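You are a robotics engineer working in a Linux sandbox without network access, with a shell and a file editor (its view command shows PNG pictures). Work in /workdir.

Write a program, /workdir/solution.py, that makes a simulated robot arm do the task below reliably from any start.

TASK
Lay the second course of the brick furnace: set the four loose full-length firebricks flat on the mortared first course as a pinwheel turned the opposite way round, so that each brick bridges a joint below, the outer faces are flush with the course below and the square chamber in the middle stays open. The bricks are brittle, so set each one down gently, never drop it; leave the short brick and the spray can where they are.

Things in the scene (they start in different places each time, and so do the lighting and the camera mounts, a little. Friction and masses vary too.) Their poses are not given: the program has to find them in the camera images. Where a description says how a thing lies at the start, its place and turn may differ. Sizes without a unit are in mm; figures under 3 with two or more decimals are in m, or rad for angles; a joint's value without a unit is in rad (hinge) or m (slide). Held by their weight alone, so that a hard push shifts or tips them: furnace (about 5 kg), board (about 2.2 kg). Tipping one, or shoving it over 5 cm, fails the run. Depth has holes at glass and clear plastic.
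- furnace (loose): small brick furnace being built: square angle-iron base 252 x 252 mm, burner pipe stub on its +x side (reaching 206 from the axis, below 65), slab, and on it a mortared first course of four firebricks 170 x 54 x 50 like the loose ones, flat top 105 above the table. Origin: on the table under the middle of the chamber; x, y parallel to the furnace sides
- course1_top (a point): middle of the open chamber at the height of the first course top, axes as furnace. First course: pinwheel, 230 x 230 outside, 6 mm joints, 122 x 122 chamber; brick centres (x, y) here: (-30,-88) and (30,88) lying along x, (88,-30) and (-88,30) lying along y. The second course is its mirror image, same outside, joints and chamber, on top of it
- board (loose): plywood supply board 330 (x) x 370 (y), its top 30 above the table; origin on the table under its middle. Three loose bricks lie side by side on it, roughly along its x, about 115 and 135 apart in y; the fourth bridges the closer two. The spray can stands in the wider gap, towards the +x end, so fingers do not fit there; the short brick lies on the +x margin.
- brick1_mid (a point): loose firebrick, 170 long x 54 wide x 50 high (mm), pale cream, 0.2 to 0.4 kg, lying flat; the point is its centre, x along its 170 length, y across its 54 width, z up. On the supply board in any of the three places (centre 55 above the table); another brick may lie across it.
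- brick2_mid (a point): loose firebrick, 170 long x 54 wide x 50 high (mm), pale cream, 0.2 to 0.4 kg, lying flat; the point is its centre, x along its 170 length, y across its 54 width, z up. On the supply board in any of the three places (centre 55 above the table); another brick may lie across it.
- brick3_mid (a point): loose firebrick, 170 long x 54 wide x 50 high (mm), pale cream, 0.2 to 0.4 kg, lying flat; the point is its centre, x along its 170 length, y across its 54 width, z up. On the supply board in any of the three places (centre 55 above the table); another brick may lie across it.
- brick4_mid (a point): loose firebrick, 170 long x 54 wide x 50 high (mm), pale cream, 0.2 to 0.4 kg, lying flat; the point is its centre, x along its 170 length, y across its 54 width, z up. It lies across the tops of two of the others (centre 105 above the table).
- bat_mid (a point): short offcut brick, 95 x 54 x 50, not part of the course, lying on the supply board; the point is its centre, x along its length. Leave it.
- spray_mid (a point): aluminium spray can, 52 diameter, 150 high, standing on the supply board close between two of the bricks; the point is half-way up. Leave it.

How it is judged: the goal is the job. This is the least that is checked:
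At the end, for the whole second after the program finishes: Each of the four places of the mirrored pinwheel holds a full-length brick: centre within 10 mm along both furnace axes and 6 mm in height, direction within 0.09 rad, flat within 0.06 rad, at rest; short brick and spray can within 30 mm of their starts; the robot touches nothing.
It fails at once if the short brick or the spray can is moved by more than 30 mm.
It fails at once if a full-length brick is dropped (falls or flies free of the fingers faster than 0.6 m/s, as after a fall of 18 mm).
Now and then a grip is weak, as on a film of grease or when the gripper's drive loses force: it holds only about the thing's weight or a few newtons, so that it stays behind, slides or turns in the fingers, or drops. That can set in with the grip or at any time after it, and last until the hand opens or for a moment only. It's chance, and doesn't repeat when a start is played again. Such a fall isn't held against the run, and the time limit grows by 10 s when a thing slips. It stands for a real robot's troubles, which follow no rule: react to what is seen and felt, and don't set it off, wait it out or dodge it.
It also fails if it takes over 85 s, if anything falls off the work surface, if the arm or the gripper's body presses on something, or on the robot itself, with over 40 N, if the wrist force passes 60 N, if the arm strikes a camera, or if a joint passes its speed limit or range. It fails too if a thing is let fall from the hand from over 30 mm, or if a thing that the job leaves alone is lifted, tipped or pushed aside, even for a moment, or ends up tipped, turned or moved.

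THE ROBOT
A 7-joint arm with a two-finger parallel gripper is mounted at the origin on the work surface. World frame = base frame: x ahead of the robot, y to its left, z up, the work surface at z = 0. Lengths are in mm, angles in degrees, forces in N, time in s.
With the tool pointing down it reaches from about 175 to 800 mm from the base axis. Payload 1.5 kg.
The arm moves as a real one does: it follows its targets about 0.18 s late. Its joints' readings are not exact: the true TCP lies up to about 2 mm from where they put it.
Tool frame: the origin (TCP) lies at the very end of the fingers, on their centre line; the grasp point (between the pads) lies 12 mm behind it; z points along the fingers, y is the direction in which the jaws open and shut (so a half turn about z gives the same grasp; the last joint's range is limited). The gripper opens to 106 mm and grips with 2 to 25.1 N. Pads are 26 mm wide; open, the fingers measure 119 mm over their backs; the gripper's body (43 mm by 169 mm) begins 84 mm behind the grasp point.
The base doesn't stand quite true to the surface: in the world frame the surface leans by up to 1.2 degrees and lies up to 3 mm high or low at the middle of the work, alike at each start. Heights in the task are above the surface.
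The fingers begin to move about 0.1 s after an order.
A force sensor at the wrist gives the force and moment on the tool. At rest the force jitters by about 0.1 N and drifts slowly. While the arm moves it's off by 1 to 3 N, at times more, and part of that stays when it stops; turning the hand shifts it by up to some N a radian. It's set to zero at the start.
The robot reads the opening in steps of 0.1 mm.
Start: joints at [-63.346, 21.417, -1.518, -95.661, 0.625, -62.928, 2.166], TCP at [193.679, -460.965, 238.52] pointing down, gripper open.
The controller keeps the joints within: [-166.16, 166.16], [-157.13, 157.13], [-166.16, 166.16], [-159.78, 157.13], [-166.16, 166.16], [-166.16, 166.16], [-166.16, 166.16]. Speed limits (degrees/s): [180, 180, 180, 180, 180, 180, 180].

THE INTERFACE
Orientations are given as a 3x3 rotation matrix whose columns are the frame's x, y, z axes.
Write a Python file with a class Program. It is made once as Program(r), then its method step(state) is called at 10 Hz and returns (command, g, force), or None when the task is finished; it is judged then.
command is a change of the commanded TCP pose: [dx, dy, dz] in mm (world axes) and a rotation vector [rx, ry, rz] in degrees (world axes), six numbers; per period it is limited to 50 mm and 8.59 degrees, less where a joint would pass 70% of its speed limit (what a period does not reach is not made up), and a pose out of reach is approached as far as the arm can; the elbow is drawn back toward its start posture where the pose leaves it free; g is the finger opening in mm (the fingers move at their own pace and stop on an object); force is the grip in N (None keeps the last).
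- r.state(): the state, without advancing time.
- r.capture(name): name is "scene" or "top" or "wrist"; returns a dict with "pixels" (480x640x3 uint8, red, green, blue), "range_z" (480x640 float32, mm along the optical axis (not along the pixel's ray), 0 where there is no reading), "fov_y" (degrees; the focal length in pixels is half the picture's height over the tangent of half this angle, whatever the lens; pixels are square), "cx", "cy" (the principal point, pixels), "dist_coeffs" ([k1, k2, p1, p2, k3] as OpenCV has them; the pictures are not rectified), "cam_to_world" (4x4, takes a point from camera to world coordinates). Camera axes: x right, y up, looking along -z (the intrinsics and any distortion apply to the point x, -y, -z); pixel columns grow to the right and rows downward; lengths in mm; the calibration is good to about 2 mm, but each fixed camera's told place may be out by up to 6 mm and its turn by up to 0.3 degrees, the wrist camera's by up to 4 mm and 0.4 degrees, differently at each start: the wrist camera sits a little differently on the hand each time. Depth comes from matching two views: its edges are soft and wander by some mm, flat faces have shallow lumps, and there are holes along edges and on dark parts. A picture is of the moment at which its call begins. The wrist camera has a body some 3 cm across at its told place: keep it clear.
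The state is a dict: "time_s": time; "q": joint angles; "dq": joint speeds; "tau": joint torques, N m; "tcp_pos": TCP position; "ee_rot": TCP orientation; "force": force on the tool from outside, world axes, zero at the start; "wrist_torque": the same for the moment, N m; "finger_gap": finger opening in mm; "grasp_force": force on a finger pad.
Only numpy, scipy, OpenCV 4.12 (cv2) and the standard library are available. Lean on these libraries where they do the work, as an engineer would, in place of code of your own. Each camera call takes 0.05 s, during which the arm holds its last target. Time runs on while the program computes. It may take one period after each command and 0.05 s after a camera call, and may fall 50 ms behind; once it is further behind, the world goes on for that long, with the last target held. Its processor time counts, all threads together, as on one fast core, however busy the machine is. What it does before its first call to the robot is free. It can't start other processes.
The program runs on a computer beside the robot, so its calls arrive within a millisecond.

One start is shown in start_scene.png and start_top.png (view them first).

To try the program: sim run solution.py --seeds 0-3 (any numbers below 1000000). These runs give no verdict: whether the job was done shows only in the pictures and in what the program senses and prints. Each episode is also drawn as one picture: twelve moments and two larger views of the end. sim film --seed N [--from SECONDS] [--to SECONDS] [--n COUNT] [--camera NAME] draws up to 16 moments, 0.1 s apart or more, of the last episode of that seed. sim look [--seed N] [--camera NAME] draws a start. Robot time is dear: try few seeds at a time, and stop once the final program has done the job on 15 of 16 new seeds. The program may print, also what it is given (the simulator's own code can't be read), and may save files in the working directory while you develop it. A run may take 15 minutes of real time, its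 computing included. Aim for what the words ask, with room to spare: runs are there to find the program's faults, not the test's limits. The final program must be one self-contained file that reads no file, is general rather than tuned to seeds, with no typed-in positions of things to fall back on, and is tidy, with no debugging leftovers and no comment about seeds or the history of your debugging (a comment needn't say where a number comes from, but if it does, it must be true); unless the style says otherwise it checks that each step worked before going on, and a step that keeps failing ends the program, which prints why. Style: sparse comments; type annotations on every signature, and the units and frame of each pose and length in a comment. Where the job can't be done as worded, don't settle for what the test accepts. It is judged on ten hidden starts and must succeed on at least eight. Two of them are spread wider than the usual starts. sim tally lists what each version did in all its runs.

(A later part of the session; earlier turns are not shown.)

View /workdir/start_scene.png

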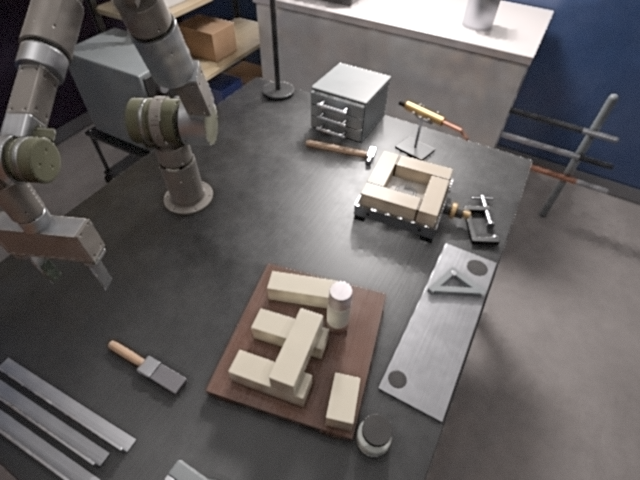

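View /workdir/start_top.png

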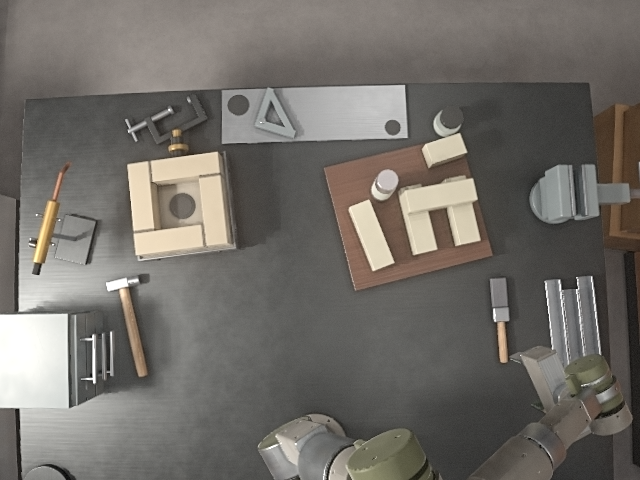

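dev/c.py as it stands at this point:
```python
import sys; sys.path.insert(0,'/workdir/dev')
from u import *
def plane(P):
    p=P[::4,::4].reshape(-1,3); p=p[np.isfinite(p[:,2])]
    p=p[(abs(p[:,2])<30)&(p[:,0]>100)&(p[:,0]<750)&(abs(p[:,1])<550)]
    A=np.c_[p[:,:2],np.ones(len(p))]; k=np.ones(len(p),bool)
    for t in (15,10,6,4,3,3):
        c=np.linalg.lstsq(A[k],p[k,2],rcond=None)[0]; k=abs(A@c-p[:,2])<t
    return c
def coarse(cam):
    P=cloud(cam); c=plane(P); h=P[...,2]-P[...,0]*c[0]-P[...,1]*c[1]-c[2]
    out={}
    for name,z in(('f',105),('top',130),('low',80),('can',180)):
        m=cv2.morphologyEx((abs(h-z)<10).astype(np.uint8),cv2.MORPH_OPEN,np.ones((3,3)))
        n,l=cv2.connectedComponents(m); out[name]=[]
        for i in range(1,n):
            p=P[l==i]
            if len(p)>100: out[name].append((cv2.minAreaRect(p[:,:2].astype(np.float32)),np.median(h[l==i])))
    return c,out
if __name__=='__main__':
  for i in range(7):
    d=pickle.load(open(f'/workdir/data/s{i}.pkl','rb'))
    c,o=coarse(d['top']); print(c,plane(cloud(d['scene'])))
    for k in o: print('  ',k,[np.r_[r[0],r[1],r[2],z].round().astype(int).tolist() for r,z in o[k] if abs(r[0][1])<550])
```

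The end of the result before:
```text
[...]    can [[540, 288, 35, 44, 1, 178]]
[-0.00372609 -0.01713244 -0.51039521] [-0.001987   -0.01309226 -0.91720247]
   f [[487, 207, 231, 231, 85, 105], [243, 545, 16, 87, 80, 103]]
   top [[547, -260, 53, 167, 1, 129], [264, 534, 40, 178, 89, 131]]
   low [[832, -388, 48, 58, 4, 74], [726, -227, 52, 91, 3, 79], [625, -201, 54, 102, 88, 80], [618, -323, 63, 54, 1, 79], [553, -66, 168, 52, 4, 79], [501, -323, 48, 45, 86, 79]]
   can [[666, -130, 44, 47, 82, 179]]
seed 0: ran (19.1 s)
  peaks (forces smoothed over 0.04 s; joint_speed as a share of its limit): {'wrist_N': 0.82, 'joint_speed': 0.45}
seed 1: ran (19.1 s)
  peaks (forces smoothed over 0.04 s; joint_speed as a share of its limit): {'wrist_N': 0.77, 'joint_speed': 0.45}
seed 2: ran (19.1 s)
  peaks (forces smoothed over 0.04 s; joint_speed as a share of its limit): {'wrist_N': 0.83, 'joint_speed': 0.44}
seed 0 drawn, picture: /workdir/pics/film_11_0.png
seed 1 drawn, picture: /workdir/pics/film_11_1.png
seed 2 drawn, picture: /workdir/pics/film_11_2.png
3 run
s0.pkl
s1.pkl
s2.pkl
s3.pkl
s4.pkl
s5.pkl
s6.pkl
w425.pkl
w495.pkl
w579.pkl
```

```bash
cd /workdir; cat > dev/v2.py <<'E'
from c import *
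np.set_printoptions(precision=2,suppress=True,linewidth=200)
top,V,log=pickle.load(open('/workdir/data/w425.pkl','rb'))
V=[V[i] for i in(1,2,3,4,6,7)]
cv2.imwrite('/workdir/a.png',np.vstack([np.hstack([v[0]['pixels'][...,::-1] for v in V[:3]]),np.hstack([hm(v[0]) for v in V[:3]]),np.hstack([v[0]['pixels'][...,::-1] for v in V[3:]]),np.hstack([hm(v[0]) for v in V[3:]])]))
for st,p,y in log[::2]:
    R=st['ee_rot'];print(round(st['time_s'],2),st['tcp_pos']-p,round(np.degrees(np.arctan2(R[1,0],R[0,0]))-y,2),np.degrees(R[:2,2]),st['force'],st['q'].round(),st['finger_gap'])
for n in (425,495,579):
  top,V,log=pickle.load(open(f'/workdir/data/w{n}.pkl','rb'))
  for c,st in V[1:5]:
    P=cloud(c); pl=plane(cloud(top)); h=P[...,2]-P[...,0]*pl[0]-P[...,1]*pl[1]-pl[2]
    m=cv2.morphologyEx((abs(h-105)<12).astype(np.uint8),cv2.MORPH_ERODE,np.ones((15,15)),)>0
    p=P[m];A=np.c_[p[:,:2]-p[:,:2].mean(0),np.ones(len(p))];k=np.linalg.lstsq(A,p[:,2],rcond=None)[0]
    print(n,np.degrees(k[:2]),k[2],(A@k-p[:,2]).std())
E
python3 dev/v2.py
```

View /workdir/a.png

```text
0.0 [ 0.    0.   -5.73] 0.0 [-0.08  0.42] [0. 0. 0.] [-63.  22.  -1. -96.   1. -63.   2.] 105.97599999999998
0.25 [ -0.19   0.45 -35.42] 0.02 [-0.11  0.47] [ 0.34  0.37 -1.21] [-63.  22.  -1. -95.   1. -64.   2.] 105.97599999999998
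0.45 [ -0.36  -0.83 -28.62] -0.01 [-0.01  0.1 ] [-0.19  0.17  0.1 ] [-63.  20.  -1. -93.   1. -67.   2.] 105.97599999999998
0.7 [-3.23 -4.54 -0.34] 0.56 [ 0.04 -0.06] [ 0.07  0.06 -0.05] [-64.  19.  -1. -90.   0. -71.   2.] 105.97599999999998
0.9 [-10.85 -12.65   2.34] 1.75 [-0.01  0.01] [-0.3   0.14 -0.12] [-63.  18.  -1. -90.   0. -71.   3.] 105.97599999999998
1.1 [-16.87 -20.54   2.68] 3.27 [-0.    0.02] [-0.54 -0.1  -0.18] [-62.  18.  -1. -91.   0. -71.   6.] 105.97599999999998
1.3 [-23.17 -28.05   2.5 ] 4.55 [-0.03 -0.02] [-0.54 -0.2   0.7 ] [-60.  17.  -1. -92.   0. -71.  10.] 105.97599999999998
1.5 [-28.22 -34.26   2.34] 5.59 [-0.03 -0.04] [-0.54 -0.37 -0.19] [-57.  16.  -1. -93.   0. -71.  16.] 105.97599999999998
1.7 [-31.87 -38.71   2.25] 6.32 [ 0.01 -0.04] [-1.2  -0.72 -0.28] [-53.  14.  -1. -95.   0. -71.  24.] 105.97599999999998
1.9 [-34.31 -41.4    2.26] 6.68 [ 0.04 -0.04] [-0.75 -0.25  0.58] [-49.  13.  -1. -96.   0. -71.  33.] 105.97599999999998
2.1 [-34.67 -42.04   2.33] 6.78 [ 0.07 -0.05] [-1.34 -0.4  -0.1 ] [-44.  12.  -1. -97.   0. -71.  44.] 105.97599999999998
2.3 [-33.18 -40.72   2.47] 6.55 [ 0.12 -0.08] [-1.   -0.36  0.13] [-40.  11.  -0. -98.   0. -71.  54.] 105.97599999999998
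2.5 [-30.45 -37.07   2.51] 5.99 [ 0.11 -0.06] [-1.52 -0.31  0.1 ] [-35.  11.   1. -98.  -0. -71.  64.] 105.97599999999998
2.7 [-27.02 -31.15   2.64] 5.12 [ 0.07 -0.03] [-2.28 -1.1   0.57] [-31.  11.   1. -98.  -0. -71.  73.] 105.97599999999998
2.9 [-21.39 -24.25   3.14] 3.99 [ 0.09 -0.03] [-2.81 -0.38  0.01] [-28.  11.   2. -97.  -0. -72.  81.] 105.97599999999998
3.1 [-14.77 -16.15   3.51] 2.66 [ 0.08 -0.02] [-2.77 -0.68 -0.14] [-25.  12.   2. -96.  -1. -72.  87.] 105.97599999999998
3.3 [-7.45 -7.24  3.95] 1.2 [ 0.07 -0.01] [-3.03 -0.47 -0.13] [-24.  12.   2. -96.  -1. -72.  91.] 105.97599999999998
3.5 [-1.72 -1.25  3.79] 0.32 [0.03 0.  ] [-2.78 -0.3  -0.26] [-23.  13.   2. -95.  -1. -72.  93.] 105.97599999999998
3.7 [-1.08 -1.16  3.74] 0.04 [-0.02 -0.06] [-2.9  -0.65 -0.22] [-22.  13.   2. -95.  -1. -72.  93.] 105.97599999999998
3.9 [-0.85 -0.9   3.68] -0.04 [-0.01 -0.02] [-3.09 -0.44 -0.12] [-22.  13.   2. -95.  -0. -72.  93.] 105.97599999999998
4.15 [-0.75 -0.76  3.66] -2.99 [-0.   -0.01] [-2.94 -0.53 -0.11] [-22.  13.   1. -95.  -0. -72.  93.] 105.97599999999998
4.35 [-0.74 -0.74  3.66] -9.61 [-0.   -0.01] [-2.94 -0.64  0.13] [-22.  13.   1. -95.  -0. -72.  91.] 105.97599999999998
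4.55 [ 0.35 -0.49  3.63] -15.89 [0.05 0.06] [-1.7  -0.55  0.34] [-22.  13.   2. -95.  -0. -72.  84.] 105.97599999999998
4.75 [ 0.32 -0.52  3.74] -20.16 [0.04 0.06] [-1.31 -0.51  0.33] [-23.  13.   3. -95.  -1. -72.  73.] 105.97599999999998
4.95 [ 0.18 -0.51  3.76] -21.72 [0.02 0.07] [-0.98 -0.74 -0.19] [-24.  12.   4. -95.  -1. -72.  58.] 105.97599999999998
5.15 [ 0.04 -0.5   3.78] -20.35 [0.01 0.08] [0.33 0.15 0.26] [-25.  12.   6. -96.  -1. -72.  42.] 105.97599999999998
5.35 [ 0.05 -0.55  3.79] -16.24 [0.01 0.07] [0.86 0.54 0.02] [-26.  12.   7. -96.  -1. -72.  27.] 105.97599999999998
5.55 [ 0.04 -0.56  3.81] -9.94 [0.01 0.08] [1.75 1.83 0.2 ] [-27.  12.   8. -96.  -2. -72.  15.] 105.97599999999998
5.75 [ 0.04 -0.56  3.81] -3.05 [0.02 0.08] [ 1.62  2.92 -0.13] [-27.  12.   8. -96.  -2. -72.   8.] 105.97599999999998
5.95 [-0.68 -0.86  3.92] -0.45 [ 0.   -0.01] [ 1.32  2.77 -0.17] [-27.  12.   7. -96.  -2. -72.   5.] 105.97599999999998
6.15 [-1.18 -0.63  3.54] -0.05 [-0.05  0.01] [ 1.58  2.75 -0.06] [-26.  12.   7. -96.  -1. -72.   4.] 105.97599999999998
6.35 [-0.88 -0.66  3.61] -0.77 [-0.02  0.  ] [ 1.41  2.66 -0.16] [-25.  12.   6. -96.  -1. -72.   4.] 105.97599999999998
6.6 [-0.73 -0.67  3.64] -6.13 [-0.  0.] [ 1.65  2.85 -0.15] [-25.  12.   5. -96.  -1. -72.   4.] 105.97599999999998
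6.8 [-0.73 -0.69  3.65] -12.92 [-0.  0.] [ 1.49  3.28 -0.56] [-25.  12.   5. -96.  -1. -72.  -1.] 105.97599999999998
7.0 [ 0.3  -0.46  3.57] -18.33 [0.05 0.07] [ 1.54  3.57 -0.12] [-25.  12.   6. -96.  -1. -72. -10.] 105.97599999999998
7.2 [ 0.44 -0.55  3.72] -21.3 [0.07 0.06] [ 0.94  4.8  -0.26] [-26.  12.   7. -96.  -1. -72. -23.] 105.97599999999998
7.4 [ 0.46 -0.59  3.73] -21.39 [0.08 0.06] [0.82 5.24 0.03] [-27.  12.   8. -96.  -2. -72. -39.] 105.97599999999998
7.6 [ 0.44 -0.61  3.75] -18.61 [0.08 0.06] [ 0.08  6.44 -0.21] [-28.  12.   9. -96.  -2. -72. -55.] 105.97599999999998
7.8 [ 0.43 -0.63  3.77] -13.31 [0.08 0.06] [-1.07  6.75  0.64] [-28.  11.  10. -97.  -2. -72. -69.] 105.97599999999998
8.0 [ 0.43 -0.64  3.77] -6.21 [0.08 0.06] [-1.51  7.35  0.25] [-29.  11.  10. -97.  -2. -72. -79.] 105.97599999999998
8.2 [-0.09 -0.78  3.85] -1.22 [0.06 0.01] [-1.53  7.6  -0.17] [-28.  11.  10. -97.  -2. -72. -84.] 105.97599999999998
8.4 [-0.82 -0.72  3.59] -0.15 [ 0. -0.] [-1.6   7.21  0.08] [-28.  11.   9. -97.  -2. -72. -85.] 105.97599999999998
8.6 [-0.61 -0.74  3.64] -0.02 [ 0.02 -0.01] [-1.83  7.37 -0.03] [-27.  12.   8. -96.  -2. -72. -85.] 105.97599999999998
8.85 [-0.68 -0.7  15.26] 0.0 [ 0. -0.] [-1.64  7.21  0.2 ] [-26.  12.   7. -96.  -2. -72. -86.] 105.97599999999998
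9.05 [ 0.35 -1.09 36.79] -0.0 [ 0.16 -0.06] [-1.32  7.31  0.3 ] [-26.  12.   6. -97.  -1. -71. -86.] 105.97599999999998
9.25 [-0.16 -0.86 40.94] -0.0 [0.03 0.  ] [-1.37  7.43  0.44] [-25.  13.   6. -99.  -1. -68. -86.] 105.97599999999998
9.45 [-0.38 -0.7  24.25] 0.0 [-0.06  0.04] [-1.94  7.65 -0.23] [ -24.   15.    5. -102.   -1.  -63.  -86.] 105.97599999999998
9.65 [-0.7  -0.62  7.2 ] 0.0 [-0.08  0.05] [-1.56  7.06 -0.17] [ -24.   16.    4. -103.   -1.  -61.  -86.] 105.97599999999998
9.85 [-0.44 -0.78  4.39] 0.0 [ 0.03 -0.01] [-1.9   7.25  0.2 ] [ -23.   17.    3. -103.   -1.  -60.  -86.] 105.97599999999998
10.05 [-1.14 -0.52  3.53] -0.0 [-0.04  0.01] [-1.58  7.35  0.24] [ -23.   17.    3. -103.   -1.  -60.  -86.] 105.97599999999998
10.3 [ -1.    -0.55 -16.44] -0.0 [-0.03  0.02] [-1.38  7.09 -0.24] [ -22.   17.    2. -103.   -1.  -60.  -86.] 105.97599999999998
10.5 [ -1.2   -0.51 -44.13] -0.01 [-0.18  0.08] [-1.26  7.2  -0.83] [ -22.   16.    2. -102.   -1.  -62.  -87.] 105.97599999999998
10.7 [ -0.26  -0.94 -29.41] -0.01 [ 0.01 -0.01] [-1.8   7.04  0.5 ] [-22.  14.   2. -98.  -1. -67. -87.] 105.97599999999998
10.95 [ -1.42 -10.9    0.16] -0.01 [ 0.1  -0.06] [-1.58  7.4   0.63] [-22.  13.   2. -95.  -0. -72. -87.] 105.97599999999998
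11.15 [ -3.92 -33.54   3.29] -0.08 [ 0.04 -0.02] [-1.42  6.76 -0.14] [-21.  13.   2. -95.  -0. -72. -86.] 105.97599999999998
11.35 [ -6.75 -55.11   3.83] -0.12 [-0.01  0.04] [-1.44  7.57 -0.11] [-19.  12.   2. -96.  -0. -72. -83.] 105.97599999999998
11.55 [ -8.29 -71.99   4.09] -0.1 [0.02 0.07] [-1.91  6.46  0.64] [-14.  11.   3. -97.  -1. -72. -78.] 105.97599999999998
11.75 [ -9.12 -82.12   4.27] -0.07 [0.04 0.08] [-1.71  6.58  0.26] [ -9.  10.   5. -98.  -1. -72. -71.] 105.97599999999998
11.95 [ -9.5  -84.33   4.14] -0.03 [0.05 0.08] [-1.04  6.9   0.52] [ -3.  10.   7. -99.  -1. -72. -62.] 105.97599999999998
12.15 [ -9.51 -78.4    4.2 ] 0.02 [0.03 0.07] [-1.57  7.43 -0.39] [  3.  11.   9. -98.  -2. -72. -54.] 105.97599999999998
12.35 [ -8.25 -64.66   4.04] 0.06 [-0.    0.07] [-1.15  7.2  -0.41] [  8.  12.  11. -95.  -2. -73. -46.] 105.97599999999998
12.55 [ -6.46 -44.46   3.73] 0.1 [-0.05  0.07] [-1.17  7.59  0.82] [ 13.  14.  13. -93.  -3. -73. -40.] 105.97599999999998
12.75 [ -4.12 -19.92   3.42] 0.12 [-0.08  0.06] [-2.2   7.05  0.49] [ 16.  16.  13. -90.  -4. -74. -37.] 105.97599999999998
12.95 [-1.9  -3.2   3.38] 0.14 [-0.06  0.06] [-1.64  7.8   0.39] [ 18.  17.  13. -89.  -4. -74. -35.] 105.97599999999998
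13.15 [-0.64 -1.75  3.75] -0.05 [ 0.03 -0.06] [-1.8   7.21  0.14] [ 19.  18.  12. -88.  -4. -75. -35.] 105.97599999999998
13.35 [-0.64 -1.13  3.72] -0.05 [ 0.01 -0.02] [-1.61  7.26  0.11] [ 20.  18.  11. -88.  -4. -75. -35.] 105.97599999999998
13.6 [-0.69 -0.79  4.15] 1.58 [ 0.   -0.01] [-1.65  7.18  0.1 ] [ 20.  18.  11. -88.  -3. -75. -35.] 105.97599999999998
13.8 [-0.85 -0.84  5.26] 5.21 [-0.03 -0.02] [-1.42  6.99 -0.14] [ 21.  18.  10. -88.  -3. -75. -34.] 105.97599999999998
14.0 [-0.9 -0.8  6.3] 8.81 [-0.04 -0.02] [-1.31  6.99  0.09] [ 22.  18.   9. -87.  -3. -74. -31.] 105.97599999999998
14.2 [-0.92 -0.74  7.11] 11.63 [-0.04 -0.02] [-0.68  7.03  0.59] [ 23.  19.   7. -87.  -2. -74. -25.] 105.97599999999998
14.4 [-0.94 -0.67  7.57] 13.32 [-0.05 -0.01] [-0.39  6.97  0.43] [ 24.  19.   5. -87.  -2. -74. -17.] 105.97599999999998
14.6 [-0.96 -0.61  7.63] 13.71 [-0.05 -0.01] [ 0.49  6.71 -0.21] [ 26.  20.   3. -87.  -1. -74.  -8.] 105.97599999999998
14.8 [-0.98 -0.54  7.3 ] 12.76 [-0.06 -0.02] [0.99 5.85 0.05] [ 27.  20.   1. -87.  -0. -73.   2.] 105.97599999999998
15.0 [-0.99 -0.48  6.59] 10.56 [-0.06 -0.02] [1.38 5.01 0.5 ] [ 29.  21.  -1. -86.   0. -73.  11.] 105.97599999999998
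15.2 [-1.01 -0.43  5.58] 7.33 [-0.06 -0.02] [ 1.28  4.65 -0.42] [ 29.  21.  -2. -86.   1. -72.  18.] 105.97599999999998
15.4 [-1.02 -0.4   4.38] 3.38 [-0.06 -0.02] [1.7  4.55 0.2 ] [ 30.  21.  -3. -86.   1. -72.  24.] 105.97599999999998
15.6 [-0.73 -0.4   3.81] 0.67 [-0.02 -0.  ] [ 1.37  4.2  -0.04] [ 30.  22.  -3. -86.   1. -72.  26.] 105.97599999999998
15.8 [-0.44 -0.15  3.79] 0.06 [0.02 0.04] [ 1.53  4.29 -0.11] [ 30.  22.  -3. -86.   1. -72.  27.] 105.97599999999998
16.0 [-0.53 -0.28  3.45] 0.0 [-0.02  0.01] [1.4  4.14 0.02] [ 30.  22.  -3. -86.   1. -72.  27.] 105.97599999999998
16.25 [-0.59 -0.61  9.34] -0.01 [0.01 0.01] [1.35 4.26 0.12] [ 30.  21.  -2. -87.   1. -72.  27.] 105.97599999999998
16.45 [-0.54 -0.65 21.49] -0.01 [0.11 0.06] [1.56 4.4  0.35] [ 30.  21.  -2. -87.   1. -71.  27.] 70.928
16.65 [-0.62 -0.67 27.25] -0.01 [0.05 0.02] [1.49 4.22 0.26] [ 30.  22.  -2. -88.   1. -70.  27.] 60.112
16.85 [-0.58 -0.86 24.5 ] -0.01 [ 0.01 -0.04] [ 1.83  4.37 -0.31] [ 30.  23.  -2. -90.   1. -67.  27.] 60.007999999999996
17.05 [-0.7  -0.81 14.1 ] 0.0 [-0.02 -0.04] [ 1.64  4.39 -0.1 ] [ 30.  24.  -2. -91.   1. -65.  27.] 60.007999999999996
17.25 [-0.74 -0.75  5.52] 0.0 [-0.02 -0.02] [ 1.52  4.33 -0.21] [ 30.  24.  -2. -92.   1. -64.  27.] 60.007999999999996
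17.45 [-0.68 -0.49  4.07] 0.0 [0.01 0.04] [1.58 4.37 0.16] [ 29.  24.  -2. -92.   1. -64.  27.] 60.007999999999996
17.65 [-0.73 -0.53  3.67] -0.01 [-0.01  0.03] [1.53 4.25 0.  ] [ 29.  24.  -2. -92.   1. -63.  27.] 60.007999999999996
425 [-0.18 -0.65] 105.5604548361704 0.7801033819124863
425 [-0.33 -0.63] 105.36726246962844 0.7806122662753322
425 [-0.38 -0.82] 105.2224654946955 0.7878804920134732
425 [-0.34 -0.79] 105.45961183531647 0.759671975353952
495 [-0.08 -0.45] 99.59240178406867 0.7873984108107249
495 [-0.51 -0.47] 99.48352847771665 0.7866599275014471
495 [-0.48 -0.87] 99.44586133346002 0.7803206199503973
495 [-0.5  -0.85] 99.52732988958802 0.7076849408310609
579 [-0.53 -0.75] 100.11065985713743 0.7806008266406564
579 [-0.23 -0.92] 99.83211433464137 0.782599556040271
579 [-0.1  -0.62] 99.68697801165717 0.7887600642340046
579 [-0.13 -0.58] 99.49564945618135 0.7102272051228251
```

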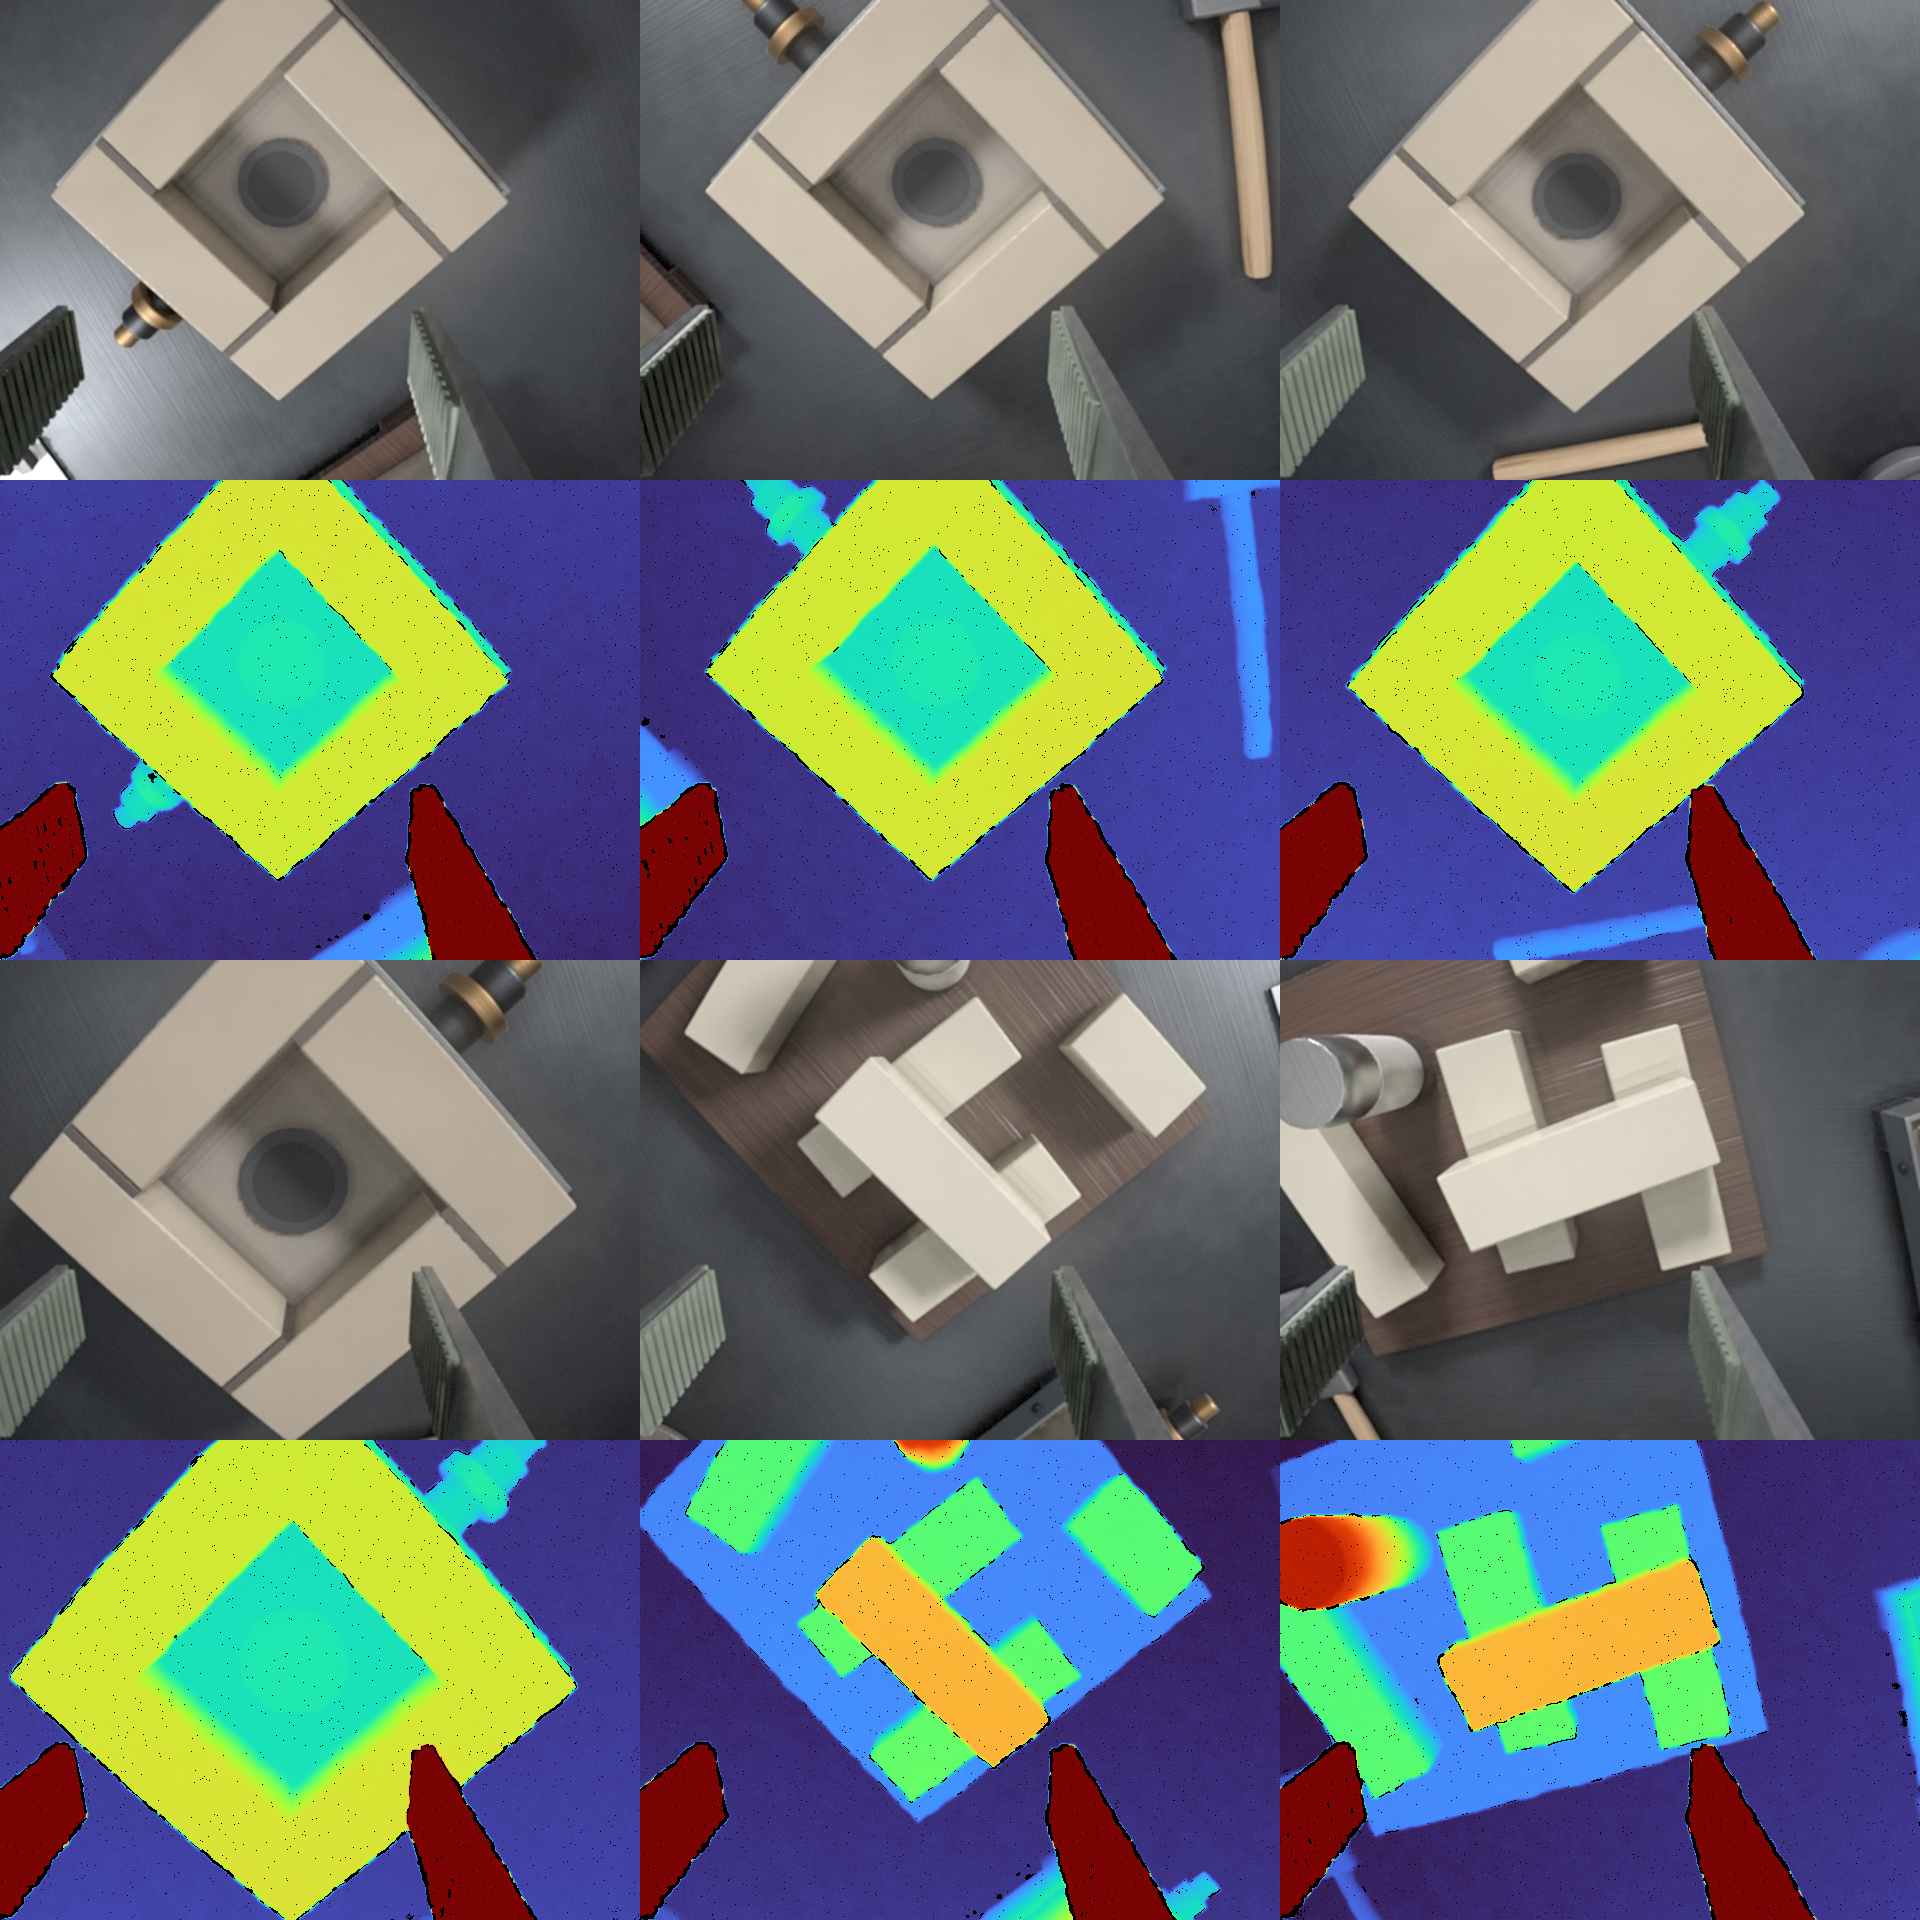

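```bash
cd /workdir; cat > dev/v3.py <<'E'
from c import *
from scipy.optimize import least_squares
from scipy.spatial.transform import Rotation as Rot
np.set_printoptions(precision=2,suppress=True,linewidth=200)
L=[]
for n in (425,495,579):
  top,V,log=pickle.load(open(f'/workdir/data/w{n}.pkl','rb')); L+=[l[0] for l in log[::3]]
  c,st=V[-1]; P=(cloud(c)-st['tcp_pos'])@st['ee_rot']; p=P[P[...,2]<5]; p=p[(p[:,1]>0)]
  for z in range(0,-90,-10):
    q=p[(p[:,2]<z)&(p[:,2]>z-10)]
    if len(q)>20: print(z,np.percentile(q[:,0],[2,98]),np.percentile(q[:,1],[2,98]),len(q))
  print()
Q=np.radians([s['q'] for s in L]);X=np.array([s['tcp_pos'] for s in L]);RR=np.array([s['ee_rot'] for s in L])
import itertools
def fk(Q,sg,x):
    R=np.tile(np.eye(3),(len(Q),1,1));p=np.zeros((len(Q),3))
    off={1:[0,0,x[0]],3:[x[4],0,x[1]],5:[x[5],0,x[2]]}
    for i,a in enumerate('zyzyzyz'):
        if i in off:p=p+R@np.array(off[i])
        R=R@Rot.from_euler(a,(Q[:,i]*sg[i])[:,None]).as_matrix()
    return p+R@np.array([x[6],0,x[3]]),R
best=[]
for s in itertools.product([1,-1],repeat=4):
    sg=[1,1,1,s[0],s[1],s[2],s[3]]
    r=least_squares(lambda x:(fk(Q,sg,x)[0]-X).ravel(),[300,400,400,250,0,0,0]);best.append((r.cost,sg,r.x,(fk(Q,sg,r.x)[1][0].T@RR[0]).ravel()))
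for b in sorted(best,key=lambda b:b[0])[:3]:print(b)
E
python3 dev/v3.py; sim film --seed 0 --from 9 --to 17 --n 4 --camera scene
```

View /workdir/pics/film_11_0.png

```text
0 [-17.01  12.07] [27.09 37.15] 219
-10 [-21.42  12.32] [27.15 36.8 ] 419
-20 [-12.92  12.23] [27.03 37.46] 577
-30 [-14.65  12.43] [27.04 38.83] 751
-40 [-11.35  12.36] [27.12 37.86] 1032
-50 [-9.   12.32] [27.56 36.49] 1938
-60 [ 2.   12.58] [30.08 37.22] 1137
-70 [ 9.23 12.76] [30.05 36.72] 1046

0 [-40.29  11.69] [31.3 40.4] 256
-10 [-20.96  11.65] [31.07 39.56] 511
-20 [-18.73  11.66] [30.99 40.24] 699
-30 [-17.96  11.73] [31.09 42.48] 904
-40 [-10.4   11.76] [31.33 41.89] 1113
-50 [-8.6  11.71] [31.74 40.22] 1992
-60 [ 0.63 11.91] [34.18 41.5 ] 1239
-70 [ 7.95 12.21] [34.58 40.73] 936

0 [-26.65  10.85] [30.51 45.5 ] 246
-10 [-22.55  11.1 ] [30.27 41.35] 510
-20 [-17.37  11.16] [30.18 41.51] 665
-30 [-13.36  10.95] [30.32 40.6 ] 812
-40 [-11.23  11.04] [30.33 39.42] 1086
-50 [-9.35 11.08] [30.68 39.11] 1864
-60 [ 1.   11.25] [33.15 40.  ] 1114
-70 [ 8.16 11.58] [33.14 39.63] 848

(np.float64(55724.546997951926), [1, 1, 1, -1, -1, -1, 1], array([ -78.32,  412.7 ,  404.61, -211.15,   32.64,   95.96,    5.15]), array([-1.  ,  0.01,  0.  , -0.01, -1.  ,  0.02,  0.  ,  0.02,  1.  ]))
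(np.float64(56560.06416418509), [1, 1, 1, -1, -1, -1, -1], array([ -78.25,  411.63,  406.32, -227.89,   31.78,  112.32,   -3.8 ]), array([-1.  ,  0.09, -0.  , -0.09, -1.  ,  0.02,  0.  ,  0.02,  1.  ]))
(np.float64(59356.776795878446), [1, 1, 1, -1, -1, 1, -1], array([ -80.06,  414.08,  436.53, -188.95,   -7.16, -282.85,   -4.77]), array([ 0.59,  0.03,  0.81, -0.03, -1.  ,  0.05,  0.81, -0.05, -0.59]))
picture: /workdir/pics/part_0_0.png
```

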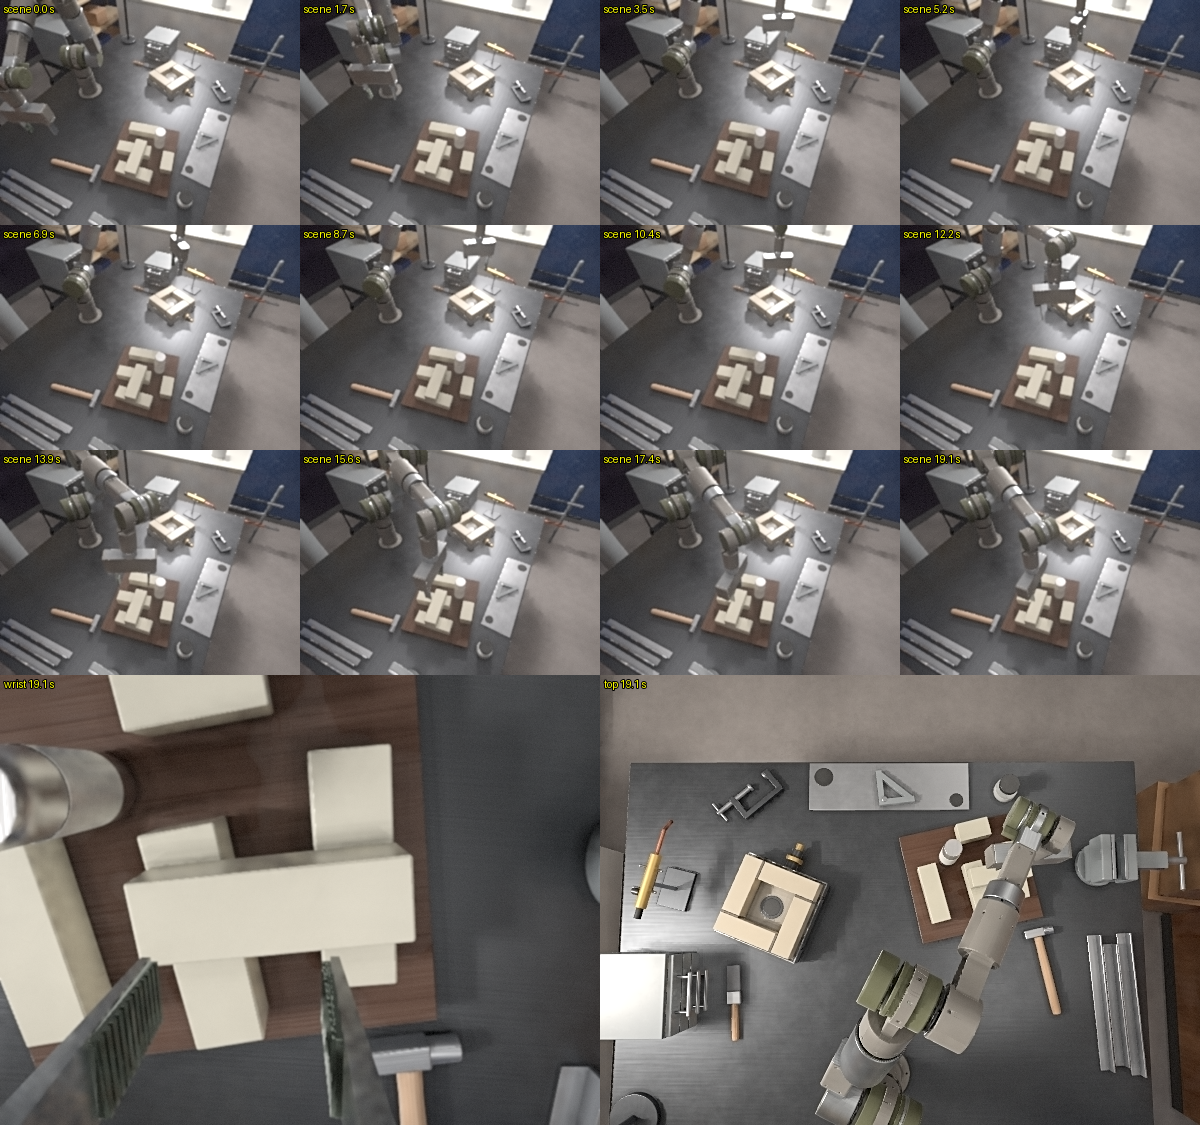

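```bash
cd /workdir; cat > dev/v4.py <<'E'
from c import *
from scipy.optimize import least_squares
from scipy.spatial.transform import Rotation as Rot
np.set_printoptions(precision=2,suppress=True,linewidth=200)
L=[]
for n in (425,495,579):
  top,V,log=pickle.load(open(f'/workdir/data/w{n}.pkl','rb')); L+=[l[0] for l in log[::3]]
Q=np.radians([s['q'] for s in L]);X=np.array([s['tcp_pos'] for s in L]);RR=np.array([s['ee_rot'] for s in L])
import itertools
def rots(sg):
    R=np.tile(np.eye(3),(len(Q),1,1));o=[]
    for i,a in enumerate('zyzyzyz'):
        R=R@Rot.from_euler(a,(Q[:,i]*sg[i])[:,None]).as_matrix();o.append(R)
    return o
b=min(((np.einsum('nji,njk->nik',rots((1,)+s)[-1],RR).std(0).sum(),(1,)+s) for s in itertools.product([1,-1],repeat=6)));print(b)
o=rots(b[1]);print(o[-1][0].T@RR[0])
A=np.concatenate([o[0],o[2],o[4],o[6]],2).reshape(-1,12);x=np.linalg.lstsq(A,X.ravel(),rcond=None)[0];print(x.reshape(4,3),(A@x-X.ravel()).std())
E
python3 dev/v4.py
```

```text
(np.float64(1.5070756836328522e-15), (1, 1, 1, -1, 1, -1, 1))
[[-1. -0.  0.]
 [ 0. -1.  0.]
 [-0. -0.  1.]]
[[  0.    97.1  286.62]
 [  0.   -74.49 466.59]
 [  0.   -46.53 372.66]
 [  0.    -0.   313.6 ]] 4.3398582677199184e-13
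```

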